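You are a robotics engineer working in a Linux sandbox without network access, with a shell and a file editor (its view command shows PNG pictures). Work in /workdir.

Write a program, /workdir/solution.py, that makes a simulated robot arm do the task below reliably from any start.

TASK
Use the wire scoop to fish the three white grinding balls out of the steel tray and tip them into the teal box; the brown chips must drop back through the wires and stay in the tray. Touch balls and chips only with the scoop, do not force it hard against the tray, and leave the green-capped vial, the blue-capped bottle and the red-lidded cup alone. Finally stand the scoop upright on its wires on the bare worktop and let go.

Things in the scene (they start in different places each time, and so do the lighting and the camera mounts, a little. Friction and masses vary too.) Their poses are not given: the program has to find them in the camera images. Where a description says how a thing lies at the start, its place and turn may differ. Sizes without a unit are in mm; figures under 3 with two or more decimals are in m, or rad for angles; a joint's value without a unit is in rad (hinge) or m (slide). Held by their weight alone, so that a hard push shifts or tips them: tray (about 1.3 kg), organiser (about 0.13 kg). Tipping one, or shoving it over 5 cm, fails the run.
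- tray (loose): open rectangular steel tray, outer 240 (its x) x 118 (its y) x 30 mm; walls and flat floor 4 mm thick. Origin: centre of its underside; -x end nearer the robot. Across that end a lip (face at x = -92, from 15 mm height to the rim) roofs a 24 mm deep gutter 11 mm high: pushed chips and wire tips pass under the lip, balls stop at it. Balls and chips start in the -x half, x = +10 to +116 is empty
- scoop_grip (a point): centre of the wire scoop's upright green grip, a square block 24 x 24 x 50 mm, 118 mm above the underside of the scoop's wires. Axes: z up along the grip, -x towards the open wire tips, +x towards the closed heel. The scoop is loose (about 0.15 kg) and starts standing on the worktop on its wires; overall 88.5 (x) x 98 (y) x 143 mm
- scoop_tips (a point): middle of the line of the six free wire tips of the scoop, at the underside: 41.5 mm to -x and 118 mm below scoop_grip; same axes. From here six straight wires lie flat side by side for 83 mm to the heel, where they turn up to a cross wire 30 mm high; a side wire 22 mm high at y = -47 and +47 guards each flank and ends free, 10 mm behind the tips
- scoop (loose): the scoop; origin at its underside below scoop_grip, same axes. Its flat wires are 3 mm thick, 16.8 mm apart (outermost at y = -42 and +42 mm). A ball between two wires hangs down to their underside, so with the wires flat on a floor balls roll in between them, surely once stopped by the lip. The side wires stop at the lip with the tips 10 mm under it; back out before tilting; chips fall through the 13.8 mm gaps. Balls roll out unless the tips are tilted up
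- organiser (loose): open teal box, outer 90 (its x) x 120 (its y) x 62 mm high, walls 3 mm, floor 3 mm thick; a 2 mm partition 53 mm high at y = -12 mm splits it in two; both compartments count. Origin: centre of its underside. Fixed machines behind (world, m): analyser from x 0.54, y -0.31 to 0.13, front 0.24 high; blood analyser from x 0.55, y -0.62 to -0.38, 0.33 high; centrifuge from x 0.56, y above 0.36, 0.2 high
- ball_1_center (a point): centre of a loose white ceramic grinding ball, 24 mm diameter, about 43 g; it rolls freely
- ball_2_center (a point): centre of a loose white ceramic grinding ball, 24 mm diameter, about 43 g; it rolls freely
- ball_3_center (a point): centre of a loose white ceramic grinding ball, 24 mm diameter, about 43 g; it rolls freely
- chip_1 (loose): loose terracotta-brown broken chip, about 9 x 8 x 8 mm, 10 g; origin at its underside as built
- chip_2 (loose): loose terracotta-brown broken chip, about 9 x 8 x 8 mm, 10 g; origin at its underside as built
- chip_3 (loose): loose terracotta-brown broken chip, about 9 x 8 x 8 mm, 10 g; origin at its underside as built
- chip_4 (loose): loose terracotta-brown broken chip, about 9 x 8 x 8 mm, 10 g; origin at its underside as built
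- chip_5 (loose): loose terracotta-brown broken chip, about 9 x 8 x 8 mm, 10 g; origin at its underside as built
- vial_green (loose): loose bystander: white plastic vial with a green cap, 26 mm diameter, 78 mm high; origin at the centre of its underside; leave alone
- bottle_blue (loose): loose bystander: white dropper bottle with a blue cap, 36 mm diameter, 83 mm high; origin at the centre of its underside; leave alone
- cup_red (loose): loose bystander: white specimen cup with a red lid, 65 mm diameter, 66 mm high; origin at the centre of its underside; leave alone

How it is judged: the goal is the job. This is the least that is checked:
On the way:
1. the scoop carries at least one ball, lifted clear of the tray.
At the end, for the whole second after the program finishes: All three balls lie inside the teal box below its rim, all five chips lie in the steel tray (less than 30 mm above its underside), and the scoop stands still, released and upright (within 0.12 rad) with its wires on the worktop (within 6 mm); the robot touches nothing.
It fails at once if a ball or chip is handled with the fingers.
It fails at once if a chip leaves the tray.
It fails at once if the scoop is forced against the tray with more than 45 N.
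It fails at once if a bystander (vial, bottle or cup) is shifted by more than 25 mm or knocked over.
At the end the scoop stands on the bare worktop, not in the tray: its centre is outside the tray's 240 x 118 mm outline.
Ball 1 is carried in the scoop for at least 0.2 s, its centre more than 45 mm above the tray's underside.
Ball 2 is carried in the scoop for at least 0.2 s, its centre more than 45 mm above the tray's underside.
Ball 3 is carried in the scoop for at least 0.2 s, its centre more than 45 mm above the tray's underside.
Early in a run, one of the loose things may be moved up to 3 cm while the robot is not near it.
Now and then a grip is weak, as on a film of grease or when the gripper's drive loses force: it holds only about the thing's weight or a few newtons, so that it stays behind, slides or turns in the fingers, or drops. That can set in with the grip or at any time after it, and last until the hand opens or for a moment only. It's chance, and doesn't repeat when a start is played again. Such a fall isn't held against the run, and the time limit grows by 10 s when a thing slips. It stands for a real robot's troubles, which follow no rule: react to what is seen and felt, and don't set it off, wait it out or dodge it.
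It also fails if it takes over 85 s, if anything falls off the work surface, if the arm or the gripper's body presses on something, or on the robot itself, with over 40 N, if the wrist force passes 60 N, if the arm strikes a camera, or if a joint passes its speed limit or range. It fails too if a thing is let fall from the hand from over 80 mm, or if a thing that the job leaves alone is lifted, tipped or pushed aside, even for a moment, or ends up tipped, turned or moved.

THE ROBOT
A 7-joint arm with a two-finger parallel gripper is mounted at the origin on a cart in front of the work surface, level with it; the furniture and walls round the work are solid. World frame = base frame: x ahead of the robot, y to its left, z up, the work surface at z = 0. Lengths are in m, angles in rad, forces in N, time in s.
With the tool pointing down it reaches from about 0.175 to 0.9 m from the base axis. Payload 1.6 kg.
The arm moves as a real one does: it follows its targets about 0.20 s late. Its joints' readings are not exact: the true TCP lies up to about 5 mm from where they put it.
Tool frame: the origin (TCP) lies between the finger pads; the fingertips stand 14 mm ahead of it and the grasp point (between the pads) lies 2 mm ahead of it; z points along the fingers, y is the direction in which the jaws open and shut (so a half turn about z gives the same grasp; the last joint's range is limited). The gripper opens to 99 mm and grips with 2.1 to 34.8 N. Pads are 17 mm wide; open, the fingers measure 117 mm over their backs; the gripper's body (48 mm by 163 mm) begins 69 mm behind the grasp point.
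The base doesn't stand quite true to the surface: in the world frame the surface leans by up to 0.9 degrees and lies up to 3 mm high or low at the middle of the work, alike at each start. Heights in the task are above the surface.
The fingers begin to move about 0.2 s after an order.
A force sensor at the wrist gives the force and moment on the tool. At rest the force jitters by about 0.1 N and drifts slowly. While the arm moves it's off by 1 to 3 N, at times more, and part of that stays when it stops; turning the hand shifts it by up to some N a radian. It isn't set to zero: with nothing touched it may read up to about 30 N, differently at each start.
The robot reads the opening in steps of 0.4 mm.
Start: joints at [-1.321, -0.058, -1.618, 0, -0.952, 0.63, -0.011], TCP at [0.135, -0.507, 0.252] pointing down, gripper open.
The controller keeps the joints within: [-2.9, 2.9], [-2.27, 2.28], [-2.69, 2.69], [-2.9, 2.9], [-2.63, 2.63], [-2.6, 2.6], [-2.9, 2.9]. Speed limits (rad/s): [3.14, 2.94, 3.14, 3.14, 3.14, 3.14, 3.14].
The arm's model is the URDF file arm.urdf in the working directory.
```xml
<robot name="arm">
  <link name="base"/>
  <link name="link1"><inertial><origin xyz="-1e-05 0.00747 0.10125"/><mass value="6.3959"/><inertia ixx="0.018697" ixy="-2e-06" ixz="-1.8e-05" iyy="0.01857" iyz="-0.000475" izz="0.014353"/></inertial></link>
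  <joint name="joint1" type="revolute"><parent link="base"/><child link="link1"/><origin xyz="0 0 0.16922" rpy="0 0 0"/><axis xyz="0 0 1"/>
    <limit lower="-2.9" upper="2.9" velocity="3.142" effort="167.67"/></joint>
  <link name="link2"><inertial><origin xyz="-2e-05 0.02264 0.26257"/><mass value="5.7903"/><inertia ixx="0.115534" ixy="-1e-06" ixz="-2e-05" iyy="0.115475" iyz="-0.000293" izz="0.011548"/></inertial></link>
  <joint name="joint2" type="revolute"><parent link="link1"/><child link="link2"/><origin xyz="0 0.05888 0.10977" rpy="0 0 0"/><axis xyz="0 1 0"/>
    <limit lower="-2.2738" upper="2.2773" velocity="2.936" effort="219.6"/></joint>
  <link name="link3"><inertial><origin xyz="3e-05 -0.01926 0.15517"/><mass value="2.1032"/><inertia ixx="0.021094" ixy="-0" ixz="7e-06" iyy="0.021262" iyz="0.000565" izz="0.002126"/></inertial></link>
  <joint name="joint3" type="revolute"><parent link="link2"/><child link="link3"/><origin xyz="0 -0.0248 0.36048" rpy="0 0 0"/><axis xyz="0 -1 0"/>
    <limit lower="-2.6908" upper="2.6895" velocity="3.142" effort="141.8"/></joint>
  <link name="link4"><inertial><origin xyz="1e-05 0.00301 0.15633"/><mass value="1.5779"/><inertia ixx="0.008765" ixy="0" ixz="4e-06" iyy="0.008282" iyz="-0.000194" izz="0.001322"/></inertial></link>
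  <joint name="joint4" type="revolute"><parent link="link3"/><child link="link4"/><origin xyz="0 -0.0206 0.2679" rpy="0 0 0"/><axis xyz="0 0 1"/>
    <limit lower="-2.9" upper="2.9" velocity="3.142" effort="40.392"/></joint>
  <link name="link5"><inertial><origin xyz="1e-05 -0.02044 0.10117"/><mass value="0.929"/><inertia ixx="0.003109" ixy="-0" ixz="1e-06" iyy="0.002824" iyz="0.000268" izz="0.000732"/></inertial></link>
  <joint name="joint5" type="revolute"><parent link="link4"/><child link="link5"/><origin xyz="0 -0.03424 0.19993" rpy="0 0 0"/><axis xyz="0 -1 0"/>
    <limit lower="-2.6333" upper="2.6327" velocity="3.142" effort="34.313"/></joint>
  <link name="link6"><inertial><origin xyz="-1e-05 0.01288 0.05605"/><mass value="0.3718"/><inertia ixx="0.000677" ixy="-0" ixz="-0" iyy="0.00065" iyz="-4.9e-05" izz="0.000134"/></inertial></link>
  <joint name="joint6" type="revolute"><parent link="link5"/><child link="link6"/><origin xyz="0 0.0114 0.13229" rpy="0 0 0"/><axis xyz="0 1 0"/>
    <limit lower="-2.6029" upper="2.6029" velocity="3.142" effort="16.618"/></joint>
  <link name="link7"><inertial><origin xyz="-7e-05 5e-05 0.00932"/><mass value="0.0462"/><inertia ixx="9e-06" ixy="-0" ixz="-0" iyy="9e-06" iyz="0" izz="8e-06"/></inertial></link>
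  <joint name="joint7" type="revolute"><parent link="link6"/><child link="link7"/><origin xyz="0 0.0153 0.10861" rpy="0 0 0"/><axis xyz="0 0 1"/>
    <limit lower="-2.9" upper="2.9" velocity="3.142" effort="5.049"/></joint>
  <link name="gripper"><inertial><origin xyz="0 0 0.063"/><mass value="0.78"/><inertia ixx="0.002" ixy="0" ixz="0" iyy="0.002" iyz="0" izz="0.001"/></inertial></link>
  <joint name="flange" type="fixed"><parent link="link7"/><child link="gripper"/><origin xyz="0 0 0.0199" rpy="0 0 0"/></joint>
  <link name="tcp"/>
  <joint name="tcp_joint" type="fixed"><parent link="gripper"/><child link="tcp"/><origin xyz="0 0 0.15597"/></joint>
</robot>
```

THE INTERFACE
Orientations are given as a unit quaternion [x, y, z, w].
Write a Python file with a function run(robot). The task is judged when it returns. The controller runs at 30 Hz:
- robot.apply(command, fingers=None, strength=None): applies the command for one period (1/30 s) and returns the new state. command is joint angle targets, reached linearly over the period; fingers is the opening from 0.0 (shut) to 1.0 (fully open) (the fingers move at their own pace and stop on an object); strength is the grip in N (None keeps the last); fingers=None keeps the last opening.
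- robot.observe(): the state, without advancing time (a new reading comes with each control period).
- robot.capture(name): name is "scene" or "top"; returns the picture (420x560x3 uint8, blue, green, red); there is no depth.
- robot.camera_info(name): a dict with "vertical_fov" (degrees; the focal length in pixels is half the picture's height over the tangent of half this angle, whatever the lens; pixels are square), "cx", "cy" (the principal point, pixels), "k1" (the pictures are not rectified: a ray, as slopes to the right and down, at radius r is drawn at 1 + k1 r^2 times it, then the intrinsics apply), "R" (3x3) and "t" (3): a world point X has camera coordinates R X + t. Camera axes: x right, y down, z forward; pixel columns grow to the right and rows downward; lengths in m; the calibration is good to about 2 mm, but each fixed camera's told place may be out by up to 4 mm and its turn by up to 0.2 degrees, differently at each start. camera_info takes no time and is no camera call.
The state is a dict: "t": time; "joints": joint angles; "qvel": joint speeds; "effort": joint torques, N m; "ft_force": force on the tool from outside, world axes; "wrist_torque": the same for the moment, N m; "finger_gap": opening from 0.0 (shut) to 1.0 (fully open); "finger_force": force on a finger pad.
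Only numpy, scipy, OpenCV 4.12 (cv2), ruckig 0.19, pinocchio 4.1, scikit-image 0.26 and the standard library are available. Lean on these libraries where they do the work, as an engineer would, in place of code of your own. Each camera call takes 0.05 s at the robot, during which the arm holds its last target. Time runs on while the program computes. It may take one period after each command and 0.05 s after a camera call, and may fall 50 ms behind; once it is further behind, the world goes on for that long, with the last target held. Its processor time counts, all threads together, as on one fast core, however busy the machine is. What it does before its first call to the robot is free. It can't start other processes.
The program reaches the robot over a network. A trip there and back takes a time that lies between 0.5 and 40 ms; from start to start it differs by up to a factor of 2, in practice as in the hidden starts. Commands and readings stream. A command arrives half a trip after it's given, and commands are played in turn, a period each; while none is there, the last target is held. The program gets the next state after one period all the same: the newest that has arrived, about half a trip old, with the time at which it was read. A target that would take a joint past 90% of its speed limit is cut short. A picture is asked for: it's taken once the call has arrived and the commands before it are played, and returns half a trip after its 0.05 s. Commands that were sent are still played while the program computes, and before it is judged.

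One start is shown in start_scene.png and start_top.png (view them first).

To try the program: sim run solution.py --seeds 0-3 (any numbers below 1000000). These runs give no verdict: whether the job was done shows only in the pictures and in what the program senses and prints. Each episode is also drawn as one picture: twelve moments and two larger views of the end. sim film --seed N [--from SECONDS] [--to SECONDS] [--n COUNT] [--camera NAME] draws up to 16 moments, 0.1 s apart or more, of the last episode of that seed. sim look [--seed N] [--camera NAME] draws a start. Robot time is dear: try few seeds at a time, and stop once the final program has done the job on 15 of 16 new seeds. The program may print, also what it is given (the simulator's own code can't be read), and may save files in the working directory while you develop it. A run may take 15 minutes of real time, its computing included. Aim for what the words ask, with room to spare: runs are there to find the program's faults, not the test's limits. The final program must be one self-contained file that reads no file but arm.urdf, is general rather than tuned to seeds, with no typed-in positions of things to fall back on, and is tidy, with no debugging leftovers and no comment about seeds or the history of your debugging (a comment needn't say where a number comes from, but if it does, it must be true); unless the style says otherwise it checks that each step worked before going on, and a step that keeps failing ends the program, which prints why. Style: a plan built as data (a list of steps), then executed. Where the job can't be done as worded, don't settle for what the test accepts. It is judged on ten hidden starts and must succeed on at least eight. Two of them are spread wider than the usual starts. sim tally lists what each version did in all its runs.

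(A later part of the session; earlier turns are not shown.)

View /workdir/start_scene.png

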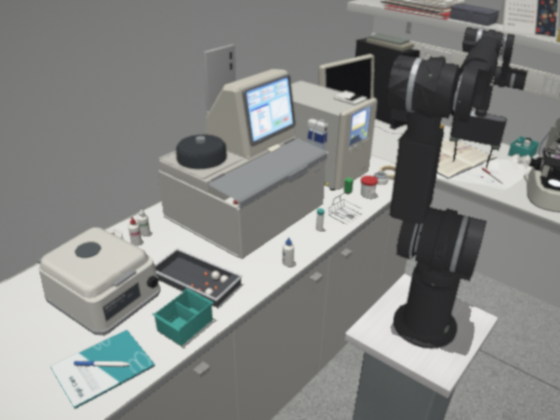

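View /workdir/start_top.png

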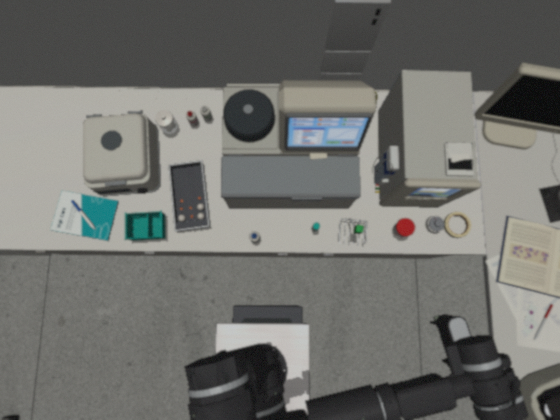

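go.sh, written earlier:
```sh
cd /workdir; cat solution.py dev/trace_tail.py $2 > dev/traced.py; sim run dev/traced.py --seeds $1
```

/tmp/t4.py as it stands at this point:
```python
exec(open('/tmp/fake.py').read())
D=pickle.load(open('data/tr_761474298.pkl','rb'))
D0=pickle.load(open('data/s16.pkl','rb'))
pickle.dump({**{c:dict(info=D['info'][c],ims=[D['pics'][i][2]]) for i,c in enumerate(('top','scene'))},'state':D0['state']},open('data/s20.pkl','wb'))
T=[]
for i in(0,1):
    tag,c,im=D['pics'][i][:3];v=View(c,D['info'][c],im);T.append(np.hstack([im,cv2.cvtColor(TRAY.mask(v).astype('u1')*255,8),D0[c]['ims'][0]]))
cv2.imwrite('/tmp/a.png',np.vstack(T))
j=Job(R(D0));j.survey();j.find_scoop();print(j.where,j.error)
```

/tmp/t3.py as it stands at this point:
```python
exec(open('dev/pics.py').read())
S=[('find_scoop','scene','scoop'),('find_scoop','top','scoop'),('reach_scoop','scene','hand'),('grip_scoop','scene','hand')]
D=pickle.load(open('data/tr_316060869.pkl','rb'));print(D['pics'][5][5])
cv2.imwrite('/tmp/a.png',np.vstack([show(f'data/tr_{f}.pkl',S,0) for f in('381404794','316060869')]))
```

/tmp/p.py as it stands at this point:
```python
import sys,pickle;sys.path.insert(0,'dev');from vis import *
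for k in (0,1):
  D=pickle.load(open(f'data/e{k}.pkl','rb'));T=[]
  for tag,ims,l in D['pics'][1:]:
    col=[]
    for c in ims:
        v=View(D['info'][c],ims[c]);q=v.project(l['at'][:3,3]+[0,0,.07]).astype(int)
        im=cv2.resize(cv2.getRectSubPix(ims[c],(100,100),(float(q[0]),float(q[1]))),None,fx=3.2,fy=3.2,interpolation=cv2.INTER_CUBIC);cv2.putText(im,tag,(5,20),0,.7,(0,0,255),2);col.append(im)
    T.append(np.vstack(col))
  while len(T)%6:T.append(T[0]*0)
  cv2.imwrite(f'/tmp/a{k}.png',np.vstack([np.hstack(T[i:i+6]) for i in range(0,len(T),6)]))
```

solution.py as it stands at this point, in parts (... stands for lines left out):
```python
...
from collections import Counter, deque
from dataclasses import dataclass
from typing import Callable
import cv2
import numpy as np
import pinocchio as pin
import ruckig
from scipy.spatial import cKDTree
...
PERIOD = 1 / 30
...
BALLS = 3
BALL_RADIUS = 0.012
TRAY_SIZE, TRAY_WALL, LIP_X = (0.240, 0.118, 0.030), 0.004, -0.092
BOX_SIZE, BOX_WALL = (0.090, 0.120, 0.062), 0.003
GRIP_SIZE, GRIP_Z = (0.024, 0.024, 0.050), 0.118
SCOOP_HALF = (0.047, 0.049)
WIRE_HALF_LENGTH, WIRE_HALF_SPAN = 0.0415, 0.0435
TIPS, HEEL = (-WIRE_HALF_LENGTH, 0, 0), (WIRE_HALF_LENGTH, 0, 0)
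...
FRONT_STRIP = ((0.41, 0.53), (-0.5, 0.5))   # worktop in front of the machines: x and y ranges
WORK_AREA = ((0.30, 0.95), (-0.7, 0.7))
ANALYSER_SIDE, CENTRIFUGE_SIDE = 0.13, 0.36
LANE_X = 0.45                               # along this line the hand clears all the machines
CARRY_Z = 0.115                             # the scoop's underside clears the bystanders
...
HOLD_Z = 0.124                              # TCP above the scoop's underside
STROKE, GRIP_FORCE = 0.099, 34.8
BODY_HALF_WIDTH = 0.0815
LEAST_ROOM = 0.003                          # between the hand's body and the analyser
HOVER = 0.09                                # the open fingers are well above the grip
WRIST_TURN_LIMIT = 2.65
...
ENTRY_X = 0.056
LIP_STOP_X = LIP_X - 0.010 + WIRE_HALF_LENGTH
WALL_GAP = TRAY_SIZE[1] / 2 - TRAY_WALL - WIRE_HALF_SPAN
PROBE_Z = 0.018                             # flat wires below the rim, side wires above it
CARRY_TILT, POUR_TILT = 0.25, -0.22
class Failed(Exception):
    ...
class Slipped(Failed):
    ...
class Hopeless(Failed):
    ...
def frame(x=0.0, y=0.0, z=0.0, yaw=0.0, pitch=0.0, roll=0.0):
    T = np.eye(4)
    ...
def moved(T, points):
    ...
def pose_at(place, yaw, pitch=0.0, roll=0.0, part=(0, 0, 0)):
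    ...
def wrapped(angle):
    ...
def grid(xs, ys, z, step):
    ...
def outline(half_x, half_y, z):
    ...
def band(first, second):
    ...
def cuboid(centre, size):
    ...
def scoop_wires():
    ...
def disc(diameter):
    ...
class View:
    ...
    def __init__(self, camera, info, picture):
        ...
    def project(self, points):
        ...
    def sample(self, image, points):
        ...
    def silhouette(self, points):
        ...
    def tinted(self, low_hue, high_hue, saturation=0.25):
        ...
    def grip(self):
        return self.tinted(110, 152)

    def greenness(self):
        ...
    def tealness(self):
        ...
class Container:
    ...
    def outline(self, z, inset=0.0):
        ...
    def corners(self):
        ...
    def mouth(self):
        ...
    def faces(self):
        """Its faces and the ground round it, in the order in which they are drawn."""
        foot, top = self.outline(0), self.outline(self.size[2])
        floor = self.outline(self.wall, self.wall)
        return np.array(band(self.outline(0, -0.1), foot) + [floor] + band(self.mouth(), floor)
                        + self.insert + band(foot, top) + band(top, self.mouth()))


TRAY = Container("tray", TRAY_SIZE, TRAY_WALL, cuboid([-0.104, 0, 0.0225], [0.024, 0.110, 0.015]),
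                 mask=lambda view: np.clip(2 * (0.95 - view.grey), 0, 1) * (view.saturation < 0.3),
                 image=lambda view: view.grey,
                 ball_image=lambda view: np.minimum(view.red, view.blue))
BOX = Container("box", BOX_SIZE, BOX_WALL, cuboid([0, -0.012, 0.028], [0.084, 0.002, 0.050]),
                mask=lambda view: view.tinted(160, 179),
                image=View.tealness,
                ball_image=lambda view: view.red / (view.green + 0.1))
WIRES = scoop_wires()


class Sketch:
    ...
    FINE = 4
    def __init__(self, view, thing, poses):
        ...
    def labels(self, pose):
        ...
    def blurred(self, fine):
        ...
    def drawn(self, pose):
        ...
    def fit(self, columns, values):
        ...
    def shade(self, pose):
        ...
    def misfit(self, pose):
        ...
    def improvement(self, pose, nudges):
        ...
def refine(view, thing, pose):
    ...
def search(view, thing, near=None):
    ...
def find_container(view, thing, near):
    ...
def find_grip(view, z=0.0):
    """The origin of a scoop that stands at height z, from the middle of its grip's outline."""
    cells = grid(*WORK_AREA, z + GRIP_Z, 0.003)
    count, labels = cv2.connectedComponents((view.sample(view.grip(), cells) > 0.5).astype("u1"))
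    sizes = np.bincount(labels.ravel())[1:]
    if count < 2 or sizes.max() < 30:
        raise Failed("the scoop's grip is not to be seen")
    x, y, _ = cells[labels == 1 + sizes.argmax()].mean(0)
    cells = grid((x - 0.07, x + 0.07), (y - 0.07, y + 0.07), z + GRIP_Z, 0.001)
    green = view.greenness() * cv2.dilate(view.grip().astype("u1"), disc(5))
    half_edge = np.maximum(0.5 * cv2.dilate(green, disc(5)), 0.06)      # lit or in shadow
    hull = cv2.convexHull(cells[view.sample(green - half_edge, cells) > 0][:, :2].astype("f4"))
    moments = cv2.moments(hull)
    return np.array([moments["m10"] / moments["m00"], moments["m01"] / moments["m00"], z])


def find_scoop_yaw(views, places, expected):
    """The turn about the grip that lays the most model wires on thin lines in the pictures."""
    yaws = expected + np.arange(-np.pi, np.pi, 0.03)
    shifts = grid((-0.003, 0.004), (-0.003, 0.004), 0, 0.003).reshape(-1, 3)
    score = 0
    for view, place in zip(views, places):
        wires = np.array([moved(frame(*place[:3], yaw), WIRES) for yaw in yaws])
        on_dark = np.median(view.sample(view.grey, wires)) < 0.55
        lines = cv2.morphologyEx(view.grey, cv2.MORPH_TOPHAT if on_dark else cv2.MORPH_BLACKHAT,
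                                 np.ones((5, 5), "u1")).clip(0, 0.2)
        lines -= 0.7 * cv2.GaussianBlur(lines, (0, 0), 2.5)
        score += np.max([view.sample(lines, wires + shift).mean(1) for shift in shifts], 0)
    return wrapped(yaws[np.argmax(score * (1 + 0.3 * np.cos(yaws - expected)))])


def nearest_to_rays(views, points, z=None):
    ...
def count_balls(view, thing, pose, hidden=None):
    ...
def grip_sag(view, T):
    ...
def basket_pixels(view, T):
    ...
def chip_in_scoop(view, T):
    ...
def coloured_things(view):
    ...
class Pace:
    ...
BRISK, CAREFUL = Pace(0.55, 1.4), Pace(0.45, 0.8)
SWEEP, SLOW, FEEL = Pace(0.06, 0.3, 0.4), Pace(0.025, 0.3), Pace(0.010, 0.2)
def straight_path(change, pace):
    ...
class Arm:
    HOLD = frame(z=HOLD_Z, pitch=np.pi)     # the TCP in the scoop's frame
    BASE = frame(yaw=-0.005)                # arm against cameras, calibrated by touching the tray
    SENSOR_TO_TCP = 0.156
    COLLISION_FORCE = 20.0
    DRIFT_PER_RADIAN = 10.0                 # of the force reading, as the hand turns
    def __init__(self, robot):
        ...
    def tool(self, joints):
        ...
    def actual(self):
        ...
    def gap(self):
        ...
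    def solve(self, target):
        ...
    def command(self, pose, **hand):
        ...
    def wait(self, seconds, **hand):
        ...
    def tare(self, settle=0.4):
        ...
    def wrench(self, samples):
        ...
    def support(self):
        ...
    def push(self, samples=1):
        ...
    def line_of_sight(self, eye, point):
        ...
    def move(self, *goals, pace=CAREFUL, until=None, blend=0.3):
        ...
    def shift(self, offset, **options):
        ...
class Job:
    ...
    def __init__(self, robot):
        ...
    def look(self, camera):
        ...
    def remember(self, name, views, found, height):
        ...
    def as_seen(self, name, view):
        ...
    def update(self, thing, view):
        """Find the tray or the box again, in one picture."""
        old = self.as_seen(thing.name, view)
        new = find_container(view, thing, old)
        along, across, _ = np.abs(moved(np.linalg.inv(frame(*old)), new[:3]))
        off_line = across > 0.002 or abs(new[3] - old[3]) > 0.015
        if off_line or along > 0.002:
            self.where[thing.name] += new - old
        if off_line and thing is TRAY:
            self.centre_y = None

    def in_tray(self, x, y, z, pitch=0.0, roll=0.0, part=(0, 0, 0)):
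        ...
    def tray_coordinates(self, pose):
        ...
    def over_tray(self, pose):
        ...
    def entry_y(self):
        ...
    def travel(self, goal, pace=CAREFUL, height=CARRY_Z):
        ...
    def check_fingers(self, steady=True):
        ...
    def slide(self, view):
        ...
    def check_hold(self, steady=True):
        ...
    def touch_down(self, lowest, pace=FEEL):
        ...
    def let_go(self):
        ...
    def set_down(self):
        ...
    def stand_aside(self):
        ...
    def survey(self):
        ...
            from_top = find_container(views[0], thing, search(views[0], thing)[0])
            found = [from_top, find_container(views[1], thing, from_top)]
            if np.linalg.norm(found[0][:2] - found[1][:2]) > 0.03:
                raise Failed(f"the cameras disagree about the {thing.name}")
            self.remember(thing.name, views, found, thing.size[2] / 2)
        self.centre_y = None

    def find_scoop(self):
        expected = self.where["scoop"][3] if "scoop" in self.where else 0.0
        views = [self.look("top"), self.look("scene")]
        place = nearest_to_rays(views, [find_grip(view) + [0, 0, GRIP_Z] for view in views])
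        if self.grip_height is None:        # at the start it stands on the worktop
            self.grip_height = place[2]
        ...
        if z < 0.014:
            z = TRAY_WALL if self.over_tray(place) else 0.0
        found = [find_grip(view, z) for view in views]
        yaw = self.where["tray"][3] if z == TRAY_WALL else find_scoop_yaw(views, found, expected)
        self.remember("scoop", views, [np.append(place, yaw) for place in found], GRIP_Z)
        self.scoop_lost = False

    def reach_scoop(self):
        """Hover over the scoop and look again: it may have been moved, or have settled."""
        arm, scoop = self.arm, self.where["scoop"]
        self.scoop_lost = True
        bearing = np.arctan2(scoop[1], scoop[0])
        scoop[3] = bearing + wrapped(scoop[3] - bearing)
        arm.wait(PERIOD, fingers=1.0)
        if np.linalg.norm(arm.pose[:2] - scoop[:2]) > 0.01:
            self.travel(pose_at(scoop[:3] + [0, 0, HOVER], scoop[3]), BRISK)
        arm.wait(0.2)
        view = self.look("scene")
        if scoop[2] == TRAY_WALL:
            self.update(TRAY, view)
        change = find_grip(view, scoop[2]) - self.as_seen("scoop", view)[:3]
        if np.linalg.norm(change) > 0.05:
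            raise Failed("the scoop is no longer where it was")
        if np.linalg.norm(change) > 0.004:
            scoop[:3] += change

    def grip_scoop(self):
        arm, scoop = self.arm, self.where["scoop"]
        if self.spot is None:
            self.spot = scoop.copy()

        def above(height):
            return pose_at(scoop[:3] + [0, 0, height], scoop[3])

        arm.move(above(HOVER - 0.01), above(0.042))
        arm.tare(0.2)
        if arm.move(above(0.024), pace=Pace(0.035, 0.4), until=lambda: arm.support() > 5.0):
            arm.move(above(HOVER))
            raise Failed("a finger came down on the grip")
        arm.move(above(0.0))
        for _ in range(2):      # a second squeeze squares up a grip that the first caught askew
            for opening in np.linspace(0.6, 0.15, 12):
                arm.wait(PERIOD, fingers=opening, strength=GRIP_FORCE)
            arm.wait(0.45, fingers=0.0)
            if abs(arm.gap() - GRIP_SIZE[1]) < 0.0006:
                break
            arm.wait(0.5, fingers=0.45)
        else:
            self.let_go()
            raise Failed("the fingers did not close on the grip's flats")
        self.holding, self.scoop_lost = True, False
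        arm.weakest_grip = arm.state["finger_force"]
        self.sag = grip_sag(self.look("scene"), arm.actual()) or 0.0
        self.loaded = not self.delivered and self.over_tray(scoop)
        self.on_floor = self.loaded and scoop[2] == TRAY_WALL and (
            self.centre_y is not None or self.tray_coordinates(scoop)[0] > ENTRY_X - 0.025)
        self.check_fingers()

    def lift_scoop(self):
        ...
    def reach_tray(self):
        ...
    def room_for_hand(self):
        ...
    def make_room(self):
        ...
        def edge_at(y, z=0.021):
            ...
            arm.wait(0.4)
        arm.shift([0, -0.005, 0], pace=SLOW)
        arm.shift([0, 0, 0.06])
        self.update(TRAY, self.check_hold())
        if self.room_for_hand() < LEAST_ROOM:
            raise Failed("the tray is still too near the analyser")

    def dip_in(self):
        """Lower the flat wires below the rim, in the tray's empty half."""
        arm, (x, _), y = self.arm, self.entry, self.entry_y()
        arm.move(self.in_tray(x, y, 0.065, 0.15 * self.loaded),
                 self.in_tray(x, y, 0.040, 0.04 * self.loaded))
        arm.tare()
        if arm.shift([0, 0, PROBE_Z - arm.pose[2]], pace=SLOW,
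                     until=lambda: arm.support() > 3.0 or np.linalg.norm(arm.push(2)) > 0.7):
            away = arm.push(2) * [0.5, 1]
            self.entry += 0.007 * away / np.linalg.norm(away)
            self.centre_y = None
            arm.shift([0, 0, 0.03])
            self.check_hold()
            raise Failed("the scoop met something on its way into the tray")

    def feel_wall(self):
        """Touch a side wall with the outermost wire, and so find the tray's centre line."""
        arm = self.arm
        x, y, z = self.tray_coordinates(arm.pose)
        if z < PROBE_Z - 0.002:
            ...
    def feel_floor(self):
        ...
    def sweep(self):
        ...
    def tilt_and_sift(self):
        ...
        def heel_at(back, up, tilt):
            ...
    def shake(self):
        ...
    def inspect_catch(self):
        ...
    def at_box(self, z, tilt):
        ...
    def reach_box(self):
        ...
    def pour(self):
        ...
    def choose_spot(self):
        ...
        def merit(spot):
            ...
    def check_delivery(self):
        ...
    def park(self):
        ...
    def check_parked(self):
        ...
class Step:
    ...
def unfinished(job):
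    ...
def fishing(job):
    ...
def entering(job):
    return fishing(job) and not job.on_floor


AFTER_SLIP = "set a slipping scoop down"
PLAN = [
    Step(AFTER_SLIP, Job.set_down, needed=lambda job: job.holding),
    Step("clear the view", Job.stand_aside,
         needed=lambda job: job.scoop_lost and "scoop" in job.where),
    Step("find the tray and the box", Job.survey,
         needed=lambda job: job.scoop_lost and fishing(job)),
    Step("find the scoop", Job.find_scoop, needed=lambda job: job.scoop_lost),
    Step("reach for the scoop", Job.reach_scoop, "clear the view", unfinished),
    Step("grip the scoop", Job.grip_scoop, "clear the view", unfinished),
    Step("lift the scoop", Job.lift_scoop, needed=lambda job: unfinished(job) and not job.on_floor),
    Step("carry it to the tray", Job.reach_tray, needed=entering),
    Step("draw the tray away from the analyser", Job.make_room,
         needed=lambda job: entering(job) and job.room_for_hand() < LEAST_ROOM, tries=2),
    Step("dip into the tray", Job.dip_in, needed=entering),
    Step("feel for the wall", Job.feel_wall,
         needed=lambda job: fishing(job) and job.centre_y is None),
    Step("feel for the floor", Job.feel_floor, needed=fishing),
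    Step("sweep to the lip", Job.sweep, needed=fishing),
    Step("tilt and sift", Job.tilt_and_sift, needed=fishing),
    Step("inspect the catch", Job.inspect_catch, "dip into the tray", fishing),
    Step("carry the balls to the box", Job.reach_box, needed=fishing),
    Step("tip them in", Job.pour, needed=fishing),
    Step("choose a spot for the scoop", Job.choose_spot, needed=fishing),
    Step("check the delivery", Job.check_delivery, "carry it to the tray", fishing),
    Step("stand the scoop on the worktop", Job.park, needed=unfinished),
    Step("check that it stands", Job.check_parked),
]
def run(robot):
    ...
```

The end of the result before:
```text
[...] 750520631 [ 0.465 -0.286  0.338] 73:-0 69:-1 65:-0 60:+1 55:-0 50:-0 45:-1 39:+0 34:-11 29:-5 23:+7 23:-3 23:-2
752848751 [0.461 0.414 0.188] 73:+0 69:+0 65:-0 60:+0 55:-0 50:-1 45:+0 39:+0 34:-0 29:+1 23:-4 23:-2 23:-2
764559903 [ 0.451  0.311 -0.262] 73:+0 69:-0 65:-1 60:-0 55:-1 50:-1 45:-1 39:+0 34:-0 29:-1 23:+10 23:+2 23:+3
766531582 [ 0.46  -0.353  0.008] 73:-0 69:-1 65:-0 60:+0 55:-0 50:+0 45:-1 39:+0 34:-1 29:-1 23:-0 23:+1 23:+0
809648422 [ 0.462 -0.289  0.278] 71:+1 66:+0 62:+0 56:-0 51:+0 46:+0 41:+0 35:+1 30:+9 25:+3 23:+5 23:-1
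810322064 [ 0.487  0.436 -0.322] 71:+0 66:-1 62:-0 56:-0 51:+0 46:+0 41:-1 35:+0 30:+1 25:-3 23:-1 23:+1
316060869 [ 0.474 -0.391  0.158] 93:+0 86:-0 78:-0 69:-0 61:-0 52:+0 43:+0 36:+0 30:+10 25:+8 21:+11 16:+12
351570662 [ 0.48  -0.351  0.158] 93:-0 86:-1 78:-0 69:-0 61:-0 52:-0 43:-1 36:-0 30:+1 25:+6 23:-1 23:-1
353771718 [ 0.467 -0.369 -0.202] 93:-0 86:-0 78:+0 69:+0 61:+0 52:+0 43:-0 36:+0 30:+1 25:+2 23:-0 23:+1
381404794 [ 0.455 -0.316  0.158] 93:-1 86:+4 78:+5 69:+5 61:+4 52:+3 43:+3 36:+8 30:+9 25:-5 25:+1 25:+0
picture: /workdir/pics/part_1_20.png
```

```bash
cd /workdir; sim film --seed 16 --from 3.2 --to 6.7 --n 8 --camera scene; sim film --seed 20 --from 3.2 --to 6.7 --n 8 --camera scene; ls -t pics | head -3; python3 -c "
import cv2,glob,os
for f in sorted(glob.glob('pics/part*'),key=os.path.getmtime)[-2:]:print(f,cv2.imread(f).shape)"
```

```text
picture: /workdir/pics/part_2_16.png
picture: /workdir/pics/part_3_20.png
part_3_20.png
part_2_16.png
part_1_20.png
pics/part_2_16.png (900, 1200, 3)
pics/part_3_20.png (900, 1200, 3)
```

```bash
cd /workdir; python3 -c "
import cv2,numpy as np
R=[]
for f in('part_2_16','part_3_20'):
    a=cv2.imread(f'pics/{f}.png');T=[cv2.resize(a[300*(i//3)+70:300*(i//3)+180,400*(i%3)+205:400*(i%3)+285],None,fx=5,fy=5,interpolation=cv2.INTER_CUBIC) for i in range(8)]
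    R+=[np.hstack(T[:4]),np.hstack(T[4:])]
cv2.imwrite('/tmp/a.png',np.vstack(R))"
```

View /tmp/a.png

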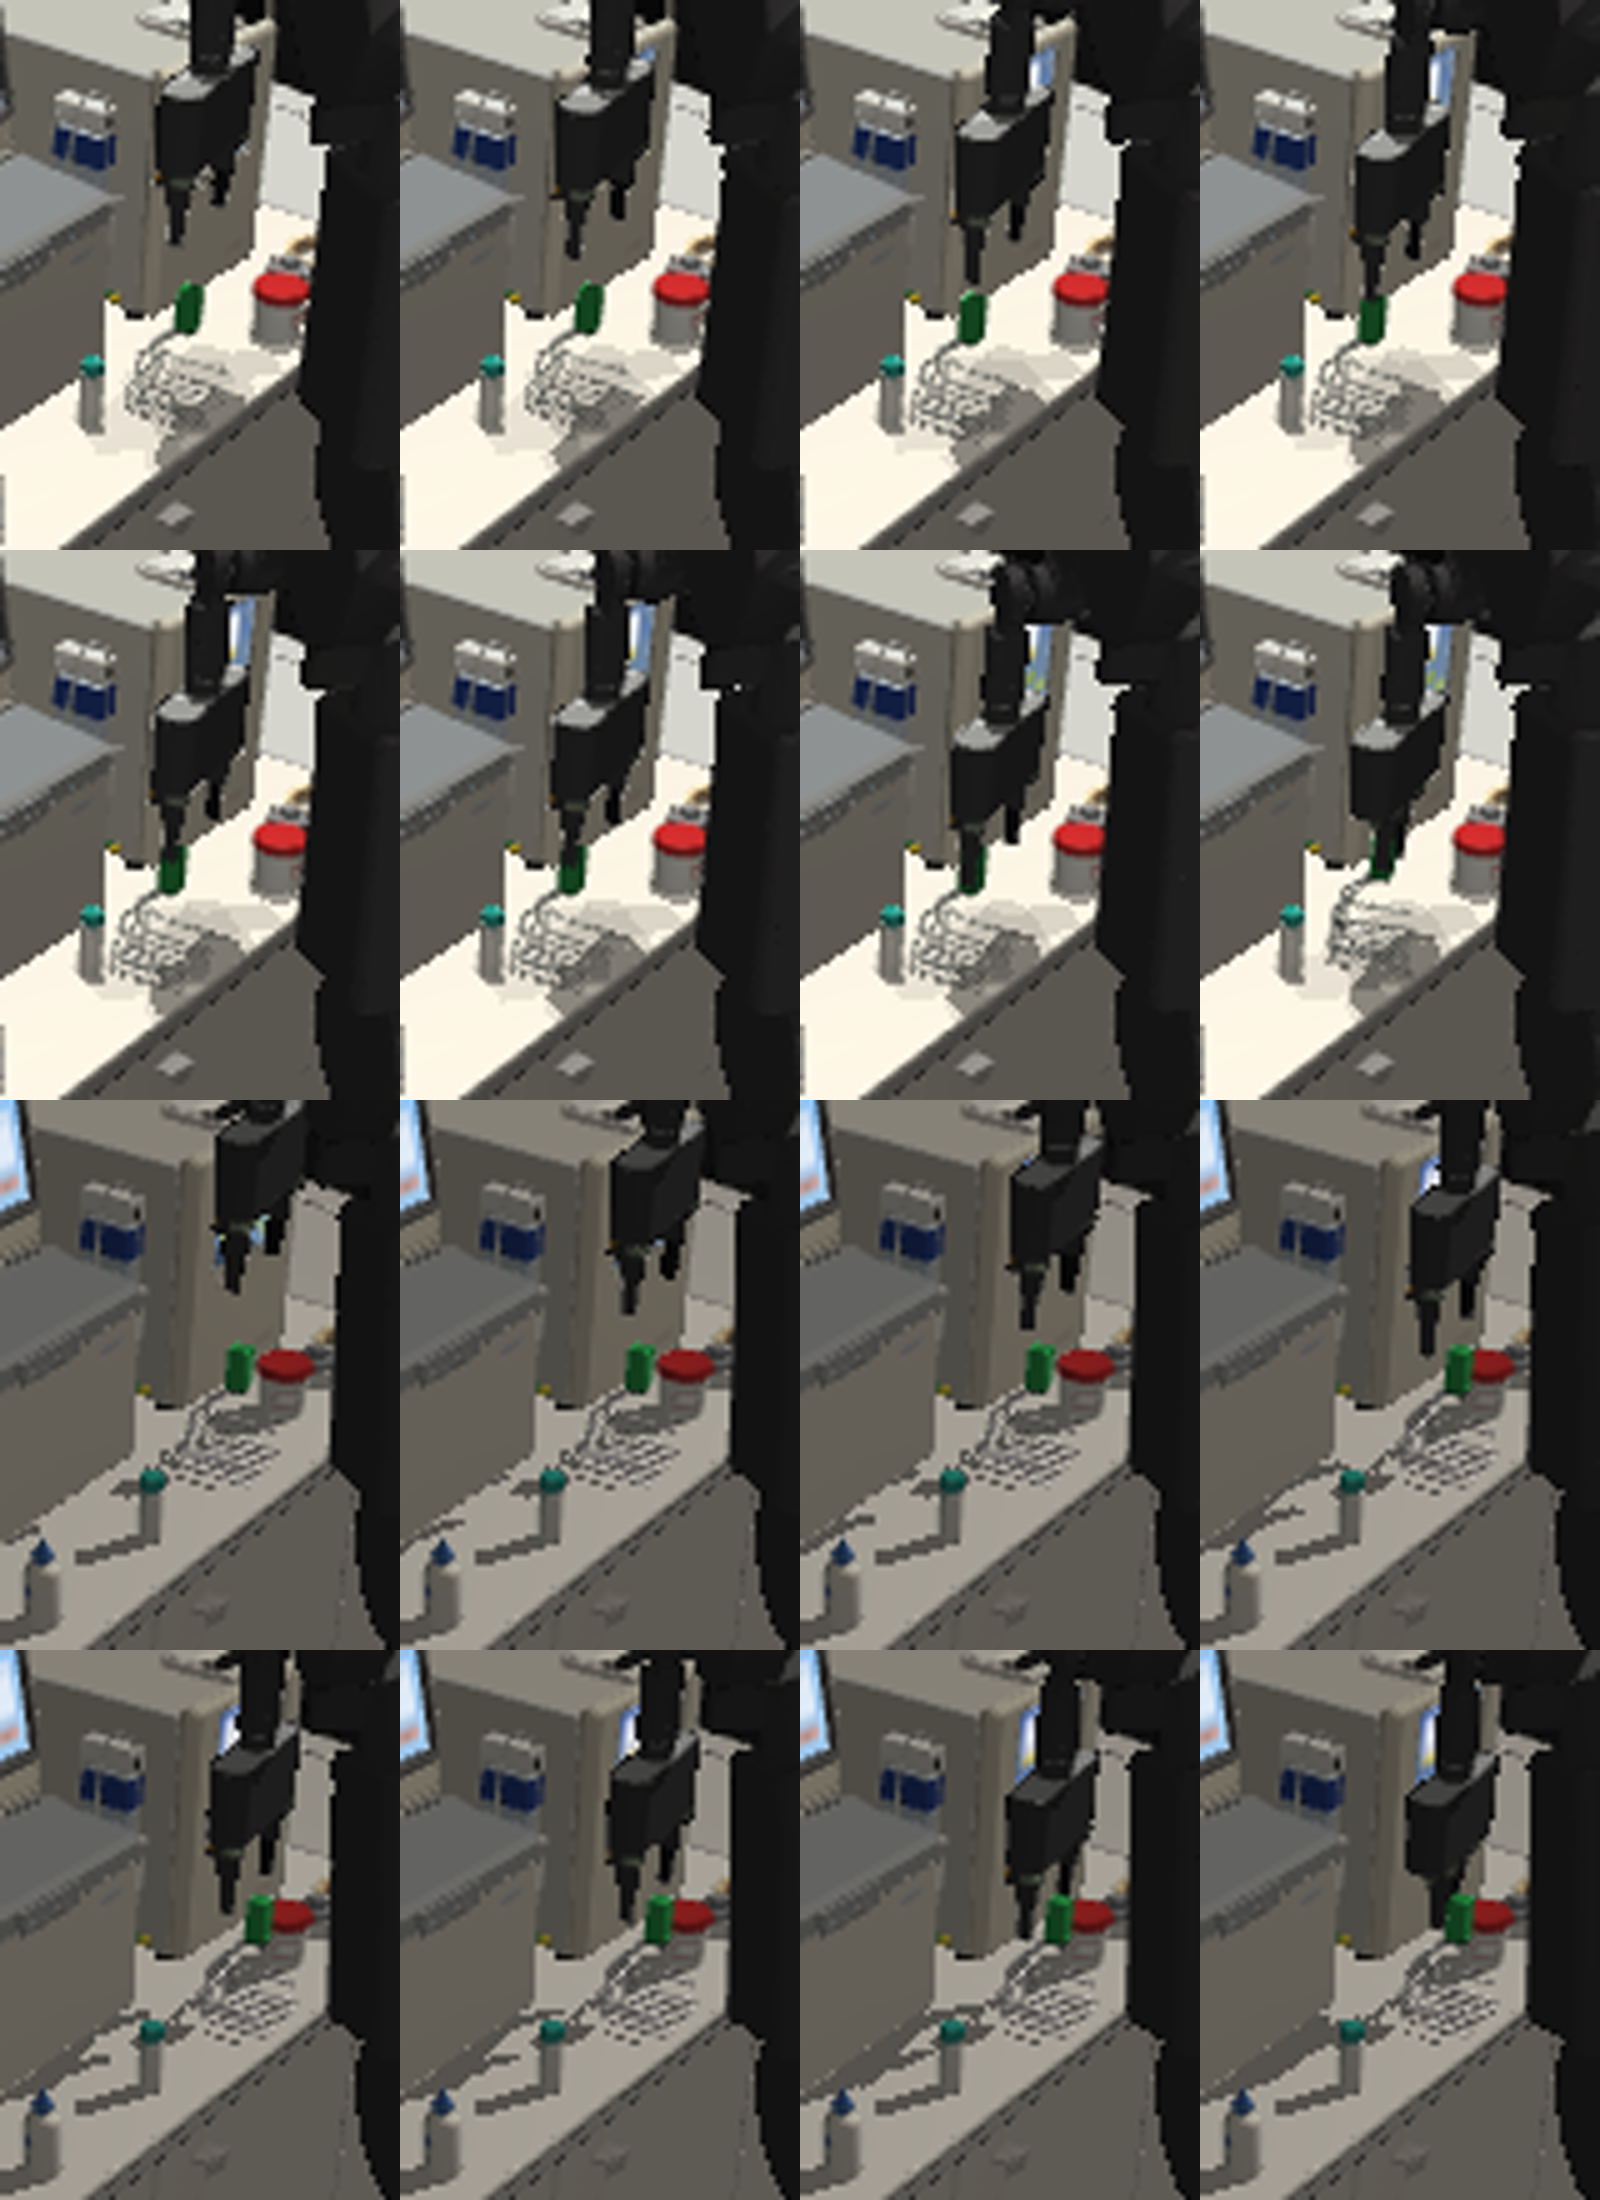

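```bash
cd /workdir; python3 - <<'E'
exec(open('/tmp/ed.py').read())
between("    def reach_scoop(self)","        for _ in range(2):      # a second",'''    def follow_scoop(self, height, tolerance):
        """Keep the open hand `height` over the scoop, which may have been moved or have settled."""
        scoop = self.where["scoop"]
        for _ in range(3):
            view = self.look("scene")
            change = find_grip(view, scoop[2]) - self.as_seen("scoop", view)[:3]
            if np.linalg.norm(change) < tolerance:
                return view
            if np.linalg.norm(change) > 0.05:
                break
            scoop[:3] += change
            self.arm.move(self.above_scoop(height))
            self.arm.wait(0.2)
        raise Failed("the scoop is not where it was seen")

    def above_scoop(self, height):
        scoop = self.where["scoop"]
        return pose_at(scoop[:3] + [0, 0, height], scoop[3])

    def reach_scoop(self):
        arm, scoop = self.arm, self.where["scoop"]
        self.scoop_lost = True
        bearing = np.arctan2(scoop[1], scoop[0])
        scoop[3] = bearing + wrapped(scoop[3] - bearing)
        arm.wait(PERIOD, fingers=1.0)
        if np.linalg.norm(arm.pose[:2] - scoop[:2]) > 0.01:
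            self.travel(self.above_scoop(HOVER), BRISK)
        arm.wait(0.1)
        view = self.follow_scoop(HOVER, 0.004)
        if scoop[2] == TRAY_WALL:
            self.update(TRAY, view)

    def straddle_grip(self):
        """Lower the open fingers round the grip, slowly while their tips pass its top."""
        arm = self.arm
        arm.move(self.above_scoop(0.043), pace=BRISK)
        arm.tare(0.2)
        self.follow_scoop(0.043, 0.009)
        if arm.move(self.above_scoop(0.026), pace=Pace(0.035, 0.4),
                    until=lambda: arm.support() > 5.0):
            arm.move(self.above_scoop(HOVER))
            raise Failed("a finger came down on the grip")
        arm.move(self.above_scoop(0.0), pace=BRISK)
        self.follow_scoop(0.0, 0.011)

    def grip_scoop(self):
        arm, scoop = self.arm, self.where["scoop"]
''')
rep('''            if abs(arm.gap() - GRIP_SIZE[1]) < 0.0006:
                break
            arm.wait(0.5, fingers=0.45)
        else:
''','''            if not 0.0006 < arm.gap() - GRIP_SIZE[1] < 0.01:
                break
            arm.wait(0.5, fingers=0.45)
        if abs(arm.gap() - GRIP_SIZE[1]) > 0.0006:
''')
rep('''        for _ in range(2):      # a second squeeze squares up a grip that the first caught askew
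''','''        for again in (True, False):     # a second squeeze squares up a grip that was caught askew
''')
rep("            if not 0.0006 < arm.gap() - GRIP_SIZE[1] < 0.01:","            if not (again and arm.gap() > GRIP_SIZE[1] + 0.0006):")
rep('''        self.holding, self.scoop_lost = True, False
''','''        self.holding, self.scoop_lost = True, False
        if self.spot is None:
            self.spot = scoop.copy()
''')
rep('''    Step("grip the scoop"''','''    Step("straddle its grip", Job.straddle_grip, "clear the view", unfinished),
    Step("grip the scoop"''')
between("    def dip_in(self)","        if arm.shift([0, 0, PROBE_Z",'''    def dip_in(self):
        """Lower the flat wires below the rim, in the tray's empty half."""
        arm = self.arm

        def over_entry(z, tilt):
            return self.in_tray(self.entry[0], self.entry_y(), z, tilt * self.loaded)

        arm.move(over_entry(0.068, 0.15), over_entry(0.052, 0.04))
        self.update(TRAY, self.look("scene"))
        if self.room_for_hand() < LEAST_ROOM:
            arm.shift([0, 0, 0.02])
            raise Failed("the tray has moved too near the analyser")
        arm.move(over_entry(0.052, 0.04), over_entry(0.039, 0.04))
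        arm.tare(0.3)
''')
rep('''            self.entry += 0.007 * away / np.linalg.norm(away)
            self.centre_y = None
            arm.shift([0, 0, 0.03])
            self.check_hold()
''','''            self.entry += 0.007 * away / np.linalg.norm(away)
            self.centre_y = None
            arm.shift([0, 0, 0.07 - arm.pose[2]])
            self.update(TRAY, self.check_hold())
''')
rep('''        if off_line and thing is TRAY:
            self.centre_y = None
''','''        if thing is TRAY and off_line:
            self.centre_y = None
        if thing is TRAY and max(along, across) > 0.008:
            self.entry = np.array([ENTRY_X, 0.0])
''')
rep('Job.dip_in, needed=entering)','Job.dip_in, "draw the tray away from the analyser", entering)')
rep("return self.tinted(110, 152)","return self.tinted(110, 152, 0.14) & (self.greenness() > 0.07)")
rep("view.tinted(160, 179)","view.tinted(160, 179, 0.18)")
rep("half_edge = np.maximum(0.5 * cv2.dilate(green, disc(5)), 0.06)","half_edge = np.maximum(0.5 * cv2.dilate(green, disc(5)), 0.05)")
save()
E
cat > /tmp/t5.py <<'E'
exec(open('/tmp/fake.py').read())
D=pickle.load(open('data/tr_316060869.pkl','rb'))
for tag,c,im,*_ in D['pics']:
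    if tag=='find_scoop':
        v=View(c,D['info'][c],im);p=find_grip(v);q=v.project(p+[0,0,.118]).round().astype(int)[::-1];print(c,p,v.hue[*q],v.saturation[*q],v.greenness()[*q])
for k in(0,1):
  D=pickle.load(open(f'data/e{k}.pkl','rb'));print([find_grip(View('scene',D['info']['scene'],D['pics'][i][1]['scene'])) for i in(0,1,2)])
import glob
for f in glob.glob('data/s*.pkl'):
    D=pickle.load(open(f,'rb'))
    for c in('top','scene'):
        v=View(c,D[c]['info'],D[c]['ims'][0]);n,l=cv2.connectedComponents((v.sample(v.grip(),grid(*WORK_AREA,.118,.003))>.5).astype('u1'));z=np.sort(np.bincount(l.ravel())[1:])[::-1]
        if z[0]<60 or (len(z)>1 and z[1]>15):print(f,c,z[:3])
E
python3 /tmp/t5.py;  bash dev/go.sh 16,20,22,23
```

```text
top [ 0.4723 -0.3873  0.    ] 133.66937 0.4600288 0.7504277
scene [ 0.4775 -0.3964  0.    ] 136.28131 0.48084518 0.44225627
top [ 0.4532 -0.41    0.    ] 134.94719 0.2845698 0.3375324
scene [ 0.4576 -0.4171  0.    ] 137.91792 0.47921652 0.46442473
top [ 0.4535 -0.4104  0.    ] 133.46568 0.2647537 0.3283947
scene [ 0.4578 -0.4171  0.    ] 136.41693 0.48402894 0.49703488
top [ 0.4532 -0.4095  0.    ] 132.0861 0.24387597 0.31138384
scene [ 0.4578 -0.417   0.    ] 137.71391 0.48345137 0.47602388
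[array([ 0.4435, -0.2647,  0.    ]), array([ 0.4428, -0.2642,  0.    ]), array([ 0.4449, -0.2529,  0.    ])]
[array([0.4904, 0.3963, 0.    ]), array([0.4896, 0.3969, 0.    ]), array([0.4802, 0.3779, 0.    ])]
seed 16: ran (50.28 s, 1.83 s of it while the program computed)
  peaks (forces smoothed over 0.04 s; joint_speed as a share of its limit): {'wrist_N': 12.76, 'joint_speed': 0.53}
  printed:
    Done: 3 balls seen in the box, scoop parked, 48.8 s.
    data/tr_560711359.pkl | survey@0.0 | find_scoop@0.0 | reach_scoop@0.0 | straddle_grip@3.3 | grip_scoop@6.5 sag=0 | lift_scoop@7.4 sag=1 | reach_tray@8.5 sag=-3 | dip_in@12.5 | feel_wall@15.6 centre_y=1.6 | feel_floor@17.2 floor_z=6.1 | sweep@19.9 lip_x=-61.0 | tilt_and_sift@25.9 | inspect_catch@29.8 sag=-2 | reach_box@30.9 sag=-2 | pour@34.9 | choose_spot@40.2 | check_delivery@40.2 | park@43.0 sag=1 | check_parked@48.5
    {'tray': [0.536, 0.259, 0.0, 0.059], 'box': [0.48, 0.429, 0.0, 0.047], 'scoop': [0.454, -0.284, 0.0, 0.158]}
seed 20: ran (49.75 s, 1.91 s of it while the program computed)
  peaks (forces smoothed over 0.04 s; joint_speed as a share of its limit): {'wrist_N': 11.93, 'joint_speed': 0.51}
  printed:
    Done: 3 balls seen in the box, scoop parked, 48.3 s.
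    data/tr_561693706.pkl | survey@0.0 | find_scoop@0.0 | reach_scoop@0.0 | straddle_grip@3.4 | grip_scoop@6.5 sag=-10 | lift_scoop@7.5 sag=-10 | reach_tray@8.6 sag=-10 | dip_in@12.8 | feel_wall@15.9 centre_y=3.2 | feel_floor@18.0 floor_z=5.9 | sweep@20.7 lip_x=-62.9 | tilt_and_sift@25.3 | inspect_catch@29.2 sag=-6 | reach_box@30.3 sag=-12 | pour@34.1 | choose_spot@39.5 | check_delivery@39.5 | park@42.5 sag=-10 | check_parked@48.0
    {'tray': [0.538, 0.228, 0.0, 0.093], 'box': [0.472, 0.405, 0.0, -0.12], 'scoop': [0.455, -0.398, 0.0, 0.128]}
seed 22: ran (49.42 s, 1.83 s of it while the program computed)
  peaks (forces smoothed over 0.04 s; joint_speed as a share of its limit): {'wrist_N': 9.89, 'joint_speed': 0.55}
  printed:
    Done: 3 balls seen in the box, scoop parked, 48.0 s.
    data/tr_563935899.pkl | survey@0.0 | find_scoop@0.0 | reach_scoop@0.0 | straddle_grip@3.3 | grip_scoop@6.4 sag=2 | lift_scoop@7.3 sag=1 | reach_tray@8.4 sag=-1 | dip_in@12.7 | feel_wall@15.8 centre_y=2.7 | feel_floor@17.3 floor_z=6.7 | sweep@19.9 lip_x=-62.8 | tilt_and_sift@24.5 | inspect_catch@28.4 sag=1 | reach_box@29.5 sag=4 | pour@33.8 | choose_spot@39.1 | check_delivery@39.1 | park@42.2 sag=0 | check_parked@47.7
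    {'tray': [0.611, 0.252, 0.0, 0.113], 'box': [0.504, 0.404, 0.0, 0.072], 'scoop': [0.445, -0.385, 0.0, 0.128]}
seed 23: ran (48.73 s, 1.91 s of it while the program computed)
  peaks (forces smoothed over 0.04 s; joint_speed as a share of its limit): {'wrist_N': 12.21, 'joint_speed': 0.51}
  printed:
    Done: 3 balls seen in the box, scoop parked, 47.3 s.
    data/tr_557368715.pkl | survey@0.0 | find_scoop@0.0 | reach_scoop@0.0 | straddle_grip@3.4 | grip_scoop@5.7 sag=-2 | lift_scoop@6.6 sag=0 | reach_tray@7.7 sag=-4 | dip_in@12.2 | feel_wall@15.3 centre_y=3.3 | feel_floor@16.8 floor_z=5.8 | sweep@19.6 lip_x=-60.5 | tilt_and_sift@23.9 | inspect_catch@27.8 sag=-2 | reach_box@28.9 sag=-6 | pour@32.9 | choose_spot@38.2 | check_delivery@38.2 | park@41.3 sag=0 | check_parked@47.0
    {'tray': [0.535, 0.274, 0.0, 0.011], 'box': [0.443, 0.445, 0.0, -0.021], 'scoop': [0.477, -0.401, 0.0, -0.022]}
seed 16 drawn, picture: /workdir/pics/film_68_16.png
seed 20 drawn, picture: /workdir/pics/film_68_20.png
seed 22 drawn, picture: /workdir/pics/film_68_22.png
seed 23 drawn, picture: /workdir/pics/film_68_23.png
4 run
```

```bash
cd /workdir; cat > /tmp/t6.py <<'E'
exec(open('/tmp/fake.py').read())
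import glob,os
for f in sorted(glob.glob('data/tr_*'),key=os.path.getmtime)[-int(sys.argv[1]):]:
    D=pickle.load(open(f,'rb'));P=[(round(at[2,3],2),find_grip(View(c,D['info'][c],im))) for tag,c,im,at,t,*_ in D['pics'] if c=='scene' and tag in('find_scoop','reach_scoop','straddle_grip') and t<9]
    print(f,*[f'{z}:{((p-P[0][1])[:2]*1e3).round()}' for z,p in P[1:]])
E
python3 /tmp/t6.py 4
cat > /tmp/fault.py <<'E'
# (step, seconds into it, kind) chosen by the tray's place so that each seed gets another one
import os
_F={};
def _fault(s,k):
    if 'plan' not in _F:
        if not _J or 'tray' not in _J[0].where:return
        w=_J[0].where['tray'];_F['plan']=min(CASES,key=lambda c:abs(c[0]-w[0])+abs(c[1]-w[1]))[2:];print('FAULT',_F['plan'])
    tag,dt,kind=_F['plan']
    if _F.get('done'):return
    if _tag[0]==tag:_F.setdefault('t',s.state['t']+dt)
    if s.state['t']>_F.get('t',1e9):
        if kind=='weak':
            if k.get('fingers',0)>.4:_F['done']=1;k['strength']=GRIP_FORCE
            else:k['strength']=2.1
        else:
            k['fingers']=.32 if s.state['t']<_F['t']+.35 else 0.
            if k['fingers']==0:_F['done']=1
E
(cat /tmp/fault.py; echo "CASES=[(.557,.238,'lift_scoop',.6,'drop'),(.539,.243,'dip_in',.3,'drop'),(.582,.248,'reach_box',1.5,'weak'),(.564,.262,'inspect_catch',.3,'drop')]") > /tmp/f1.py; bash dev/go.sh 0,1,3,4 /tmp/f1.py
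```

```text
data/tr_557368715.pkl 0.09:[-0.  0.] 0.04:[ 0. -0.] 0.01:[-0. -0.]
data/tr_560711359.pkl 0.09:[0. 0.] 0.04:[-1. 32.] 0.04:[-1. 31.] 0.01:[-2. 32.]
data/tr_561693706.pkl 0.09:[ 0. -0.] 0.04:[-1.  0.] 0.01:[-19.  -8.] 0.0:[-19. -12.]
data/tr_563935899.pkl 0.09:[-1.  2.] 0.04:[-2.  3.] 0.01:[-14.  16.] 0.0:[-17.  17.]
seed 0: ran (58.5 s, 2.61 s of it while the program computed)
  peaks (forces smoothed over 0.04 s; joint_speed as a share of its limit): {'wrist_N': 11.72, 'joint_speed': 0.51}
  printed:
    FAULT ('lift_scoop', 0.6, 'drop')
    8.0 s, lift the scoop: the fingers have given way
    Done: 3 balls seen in the box, scoop parked, 57.0 s.
    data/tr_678107982.pkl | survey@0.0 | find_scoop@0.0 | reach_scoop@0.0 | straddle_grip@2.9 | grip_scoop@5.9 sag=-2 | lift_scoop@6.8 | set_down@8.0 sag=56 | stand_aside@8.5 | survey@10.6 | find_scoop@10.6 | reach_scoop@10.6 | straddle_grip@13.6 | grip_scoop@15.9 sag=1 | lift_scoop@16.9 sag=1 | reach_tray@18.0 sag=-1 | dip_in@22.0 | feel_wall@25.0 centre_y=3.2 | feel_floor@27.1 floor_z=6.3 | sweep@29.8 lip_x=-59.9 | tilt_and_sift@34.1 | inspect_catch@37.9 sag=0 | reach_box@39.1 sag=-3 | pour@43.1 | choose_spot@48.4 | check_delivery@48.4 | park@51.3 sag=1 | check_parked@56.8
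    {'tray': [0.557, 0.238, 0.0, -0.001], 'box': [0.476, 0.442, 0.0, -0.052], 'scoop': [0.459, -0.258, 0.0, -0.013]}
seed 1: ran (69.24 s, 2.77 s of it while the program computed)
  peaks (forces smoothed over 0.04 s; joint_speed as a share of its limit): {'wrist_N': 24.55, 'joint_speed': 0.61}
  printed:
    FAULT ('dip_in', 0.3, 'drop')
    15.7 s, dip into the tray: the scoop is not between the fingers
    26.9 s, lift the scoop: the scoop was not standing level when it was gripped
    Done: 3 balls seen in the box, scoop parked, 67.8 s.
    data/tr_700870383.pkl | survey@0.0 | find_scoop@0.0 | reach_scoop@0.0 | straddle_grip@4.3 | grip_scoop@7.4 sag=-7 | lift_scoop@8.3 sag=-6 | reach_tray@9.4 sag=-4 | dip_in@12.6 | stand_aside@15.7 | survey@18.3 | find_scoop@18.3 | reach_scoop@18.3 | straddle_grip@21.9 | grip_scoop@24.2 sag=-4 | lift_scoop@25.1 sag=-4 | set_down@26.9 sag=-5 | reach_scoop@32.1 | straddle_grip@32.3 | grip_scoop@34.7 sag=-3 | feel_wall@35.7 centre_y=-3.2 | feel_floor@38.3 floor_z=4.9 | sweep@41.1 lip_x=-56.4 | tilt_and_sift@44.8 | inspect_catch@48.6 sag=-3 | reach_box@49.8 sag=-1 | pour@53.8 | choose_spot@59.1 | check_delivery@59.1 | park@62.0 sag=-3 | check_parked@67.5
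    {'tray': [0.539, 0.243, 0.0, 0.168], 'box': [0.461, -0.341, 0.0, 0.125], 'scoop': [0.58, 0.248, 0.004, 0.168]}
seed 3: ran (74.63 s, 2.31 s of it while the program computed)
  peaks (forces smoothed over 0.04 s; joint_speed as a share of its limit): {'wrist_N': 14.11, 'joint_speed': 0.54}
  printed:
    FAULT ('reach_box', 1.5, 'weak')
    32.1 s, carry the balls to the box: the fingers have given way
    Done: 3 balls seen in the box, scoop parked, 73.2 s.
    data/tr_698402193.pkl | survey@0.0 | find_scoop@0.0 | reach_scoop@0.0 | straddle_grip@3.3 | grip_scoop@5.6 sag=-8 | lift_scoop@6.5 sag=-7 | reach_tray@7.6 sag=-7 | dip_in@11.8 | feel_wall@14.9 centre_y=4.2 | feel_floor@16.3 floor_z=6.5 | sweep@19.0 lip_x=-57.5 | tilt_and_sift@23.0 | inspect_catch@26.9 sag=-5 | reach_box@28.0 | set_down@32.1 sag=-12 | reach_scoop@40.1 | straddle_grip@41.1 | grip_scoop@43.6 sag=-7 | feel_floor@44.5 floor_z=5.0 | sweep@46.6 lip_x=-57.1 | tilt_and_sift@50.0 | inspect_catch@53.9 sag=-6 | reach_box@55.0 sag=-15 | pour@59.1 | choose_spot@64.4 | check_delivery@64.4 | park@67.3 sag=-8 | check_parked@72.9
    {'tray': [0.582, 0.248, 0.0, 0.103], 'box': [0.47, 0.415, 0.0, 0.1], 'scoop': [0.603, 0.248, 0.004, 0.103]}
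seed 4: ran (66.34 s, 3.82 s of it while the program computed)
  peaks (forces smoothed over 0.04 s; joint_speed as a share of its limit): {'wrist_N': 8.02, 'joint_speed': 0.63}
  printed:
    FAULT ('inspect_catch', 0.3, 'drop')
    29.6 s, inspect the catch: the scoop is not between the fingers
    41.4 s, grip the scoop: the fingers did not close on the grip's flats
    53.2 s, grip the scoop: the fingers did not close on the grip's flats
    65.0 s, grip the scoop: the fingers did not close on the grip's flats
    Stopped: could not grip the scoop.
    data/tr_710009262.pkl | survey@0.0 | find_scoop@0.0 | reach_scoop@0.0 | straddle_grip@4.3 | grip_scoop@7.4 sag=-6 | lift_scoop@8.3 sag=-7 | reach_tray@9.4 sag=-6 | dip_in@12.9 | feel_wall@16.1 centre_y=1.2 | feel_floor@17.7 floor_z=6.4 | sweep@20.4 lip_x=-59.1 | tilt_and_sift@24.6 | inspect_catch@28.5 | stand_aside@29.6 | survey@32.0 | find_scoop@32.0 | reach_scoop@32.0 | straddle_grip@35.5 | grip_scoop@37.8 | stand_aside@41.4 | survey@43.8 | find_scoop@43.8 | reach_scoop@43.8 | straddle_grip@47.3 | grip_scoop@49.6 | stand_aside@53.2 | survey@55.6 | find_scoop@55.6 | reach_scoop@55.6 | straddle_grip@59.1 | grip_scoop@61.4
    {'tray': [0.564, 0.262, 0.0, 0.012], 'box': [0.462, -0.28, 0.0, -0.011], 'scoop': [0.546, 0.266, 0.004, 0.012]}
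seed 0 drawn, picture: /workdir/pics/film_72_0.png
seed 1 drawn, picture: /workdir/pics/film_72_1.png
seed 3 drawn, picture: /workdir/pics/film_72_3.png
seed 4 drawn, picture: /workdir/pics/film_72_4.png
4 run
```

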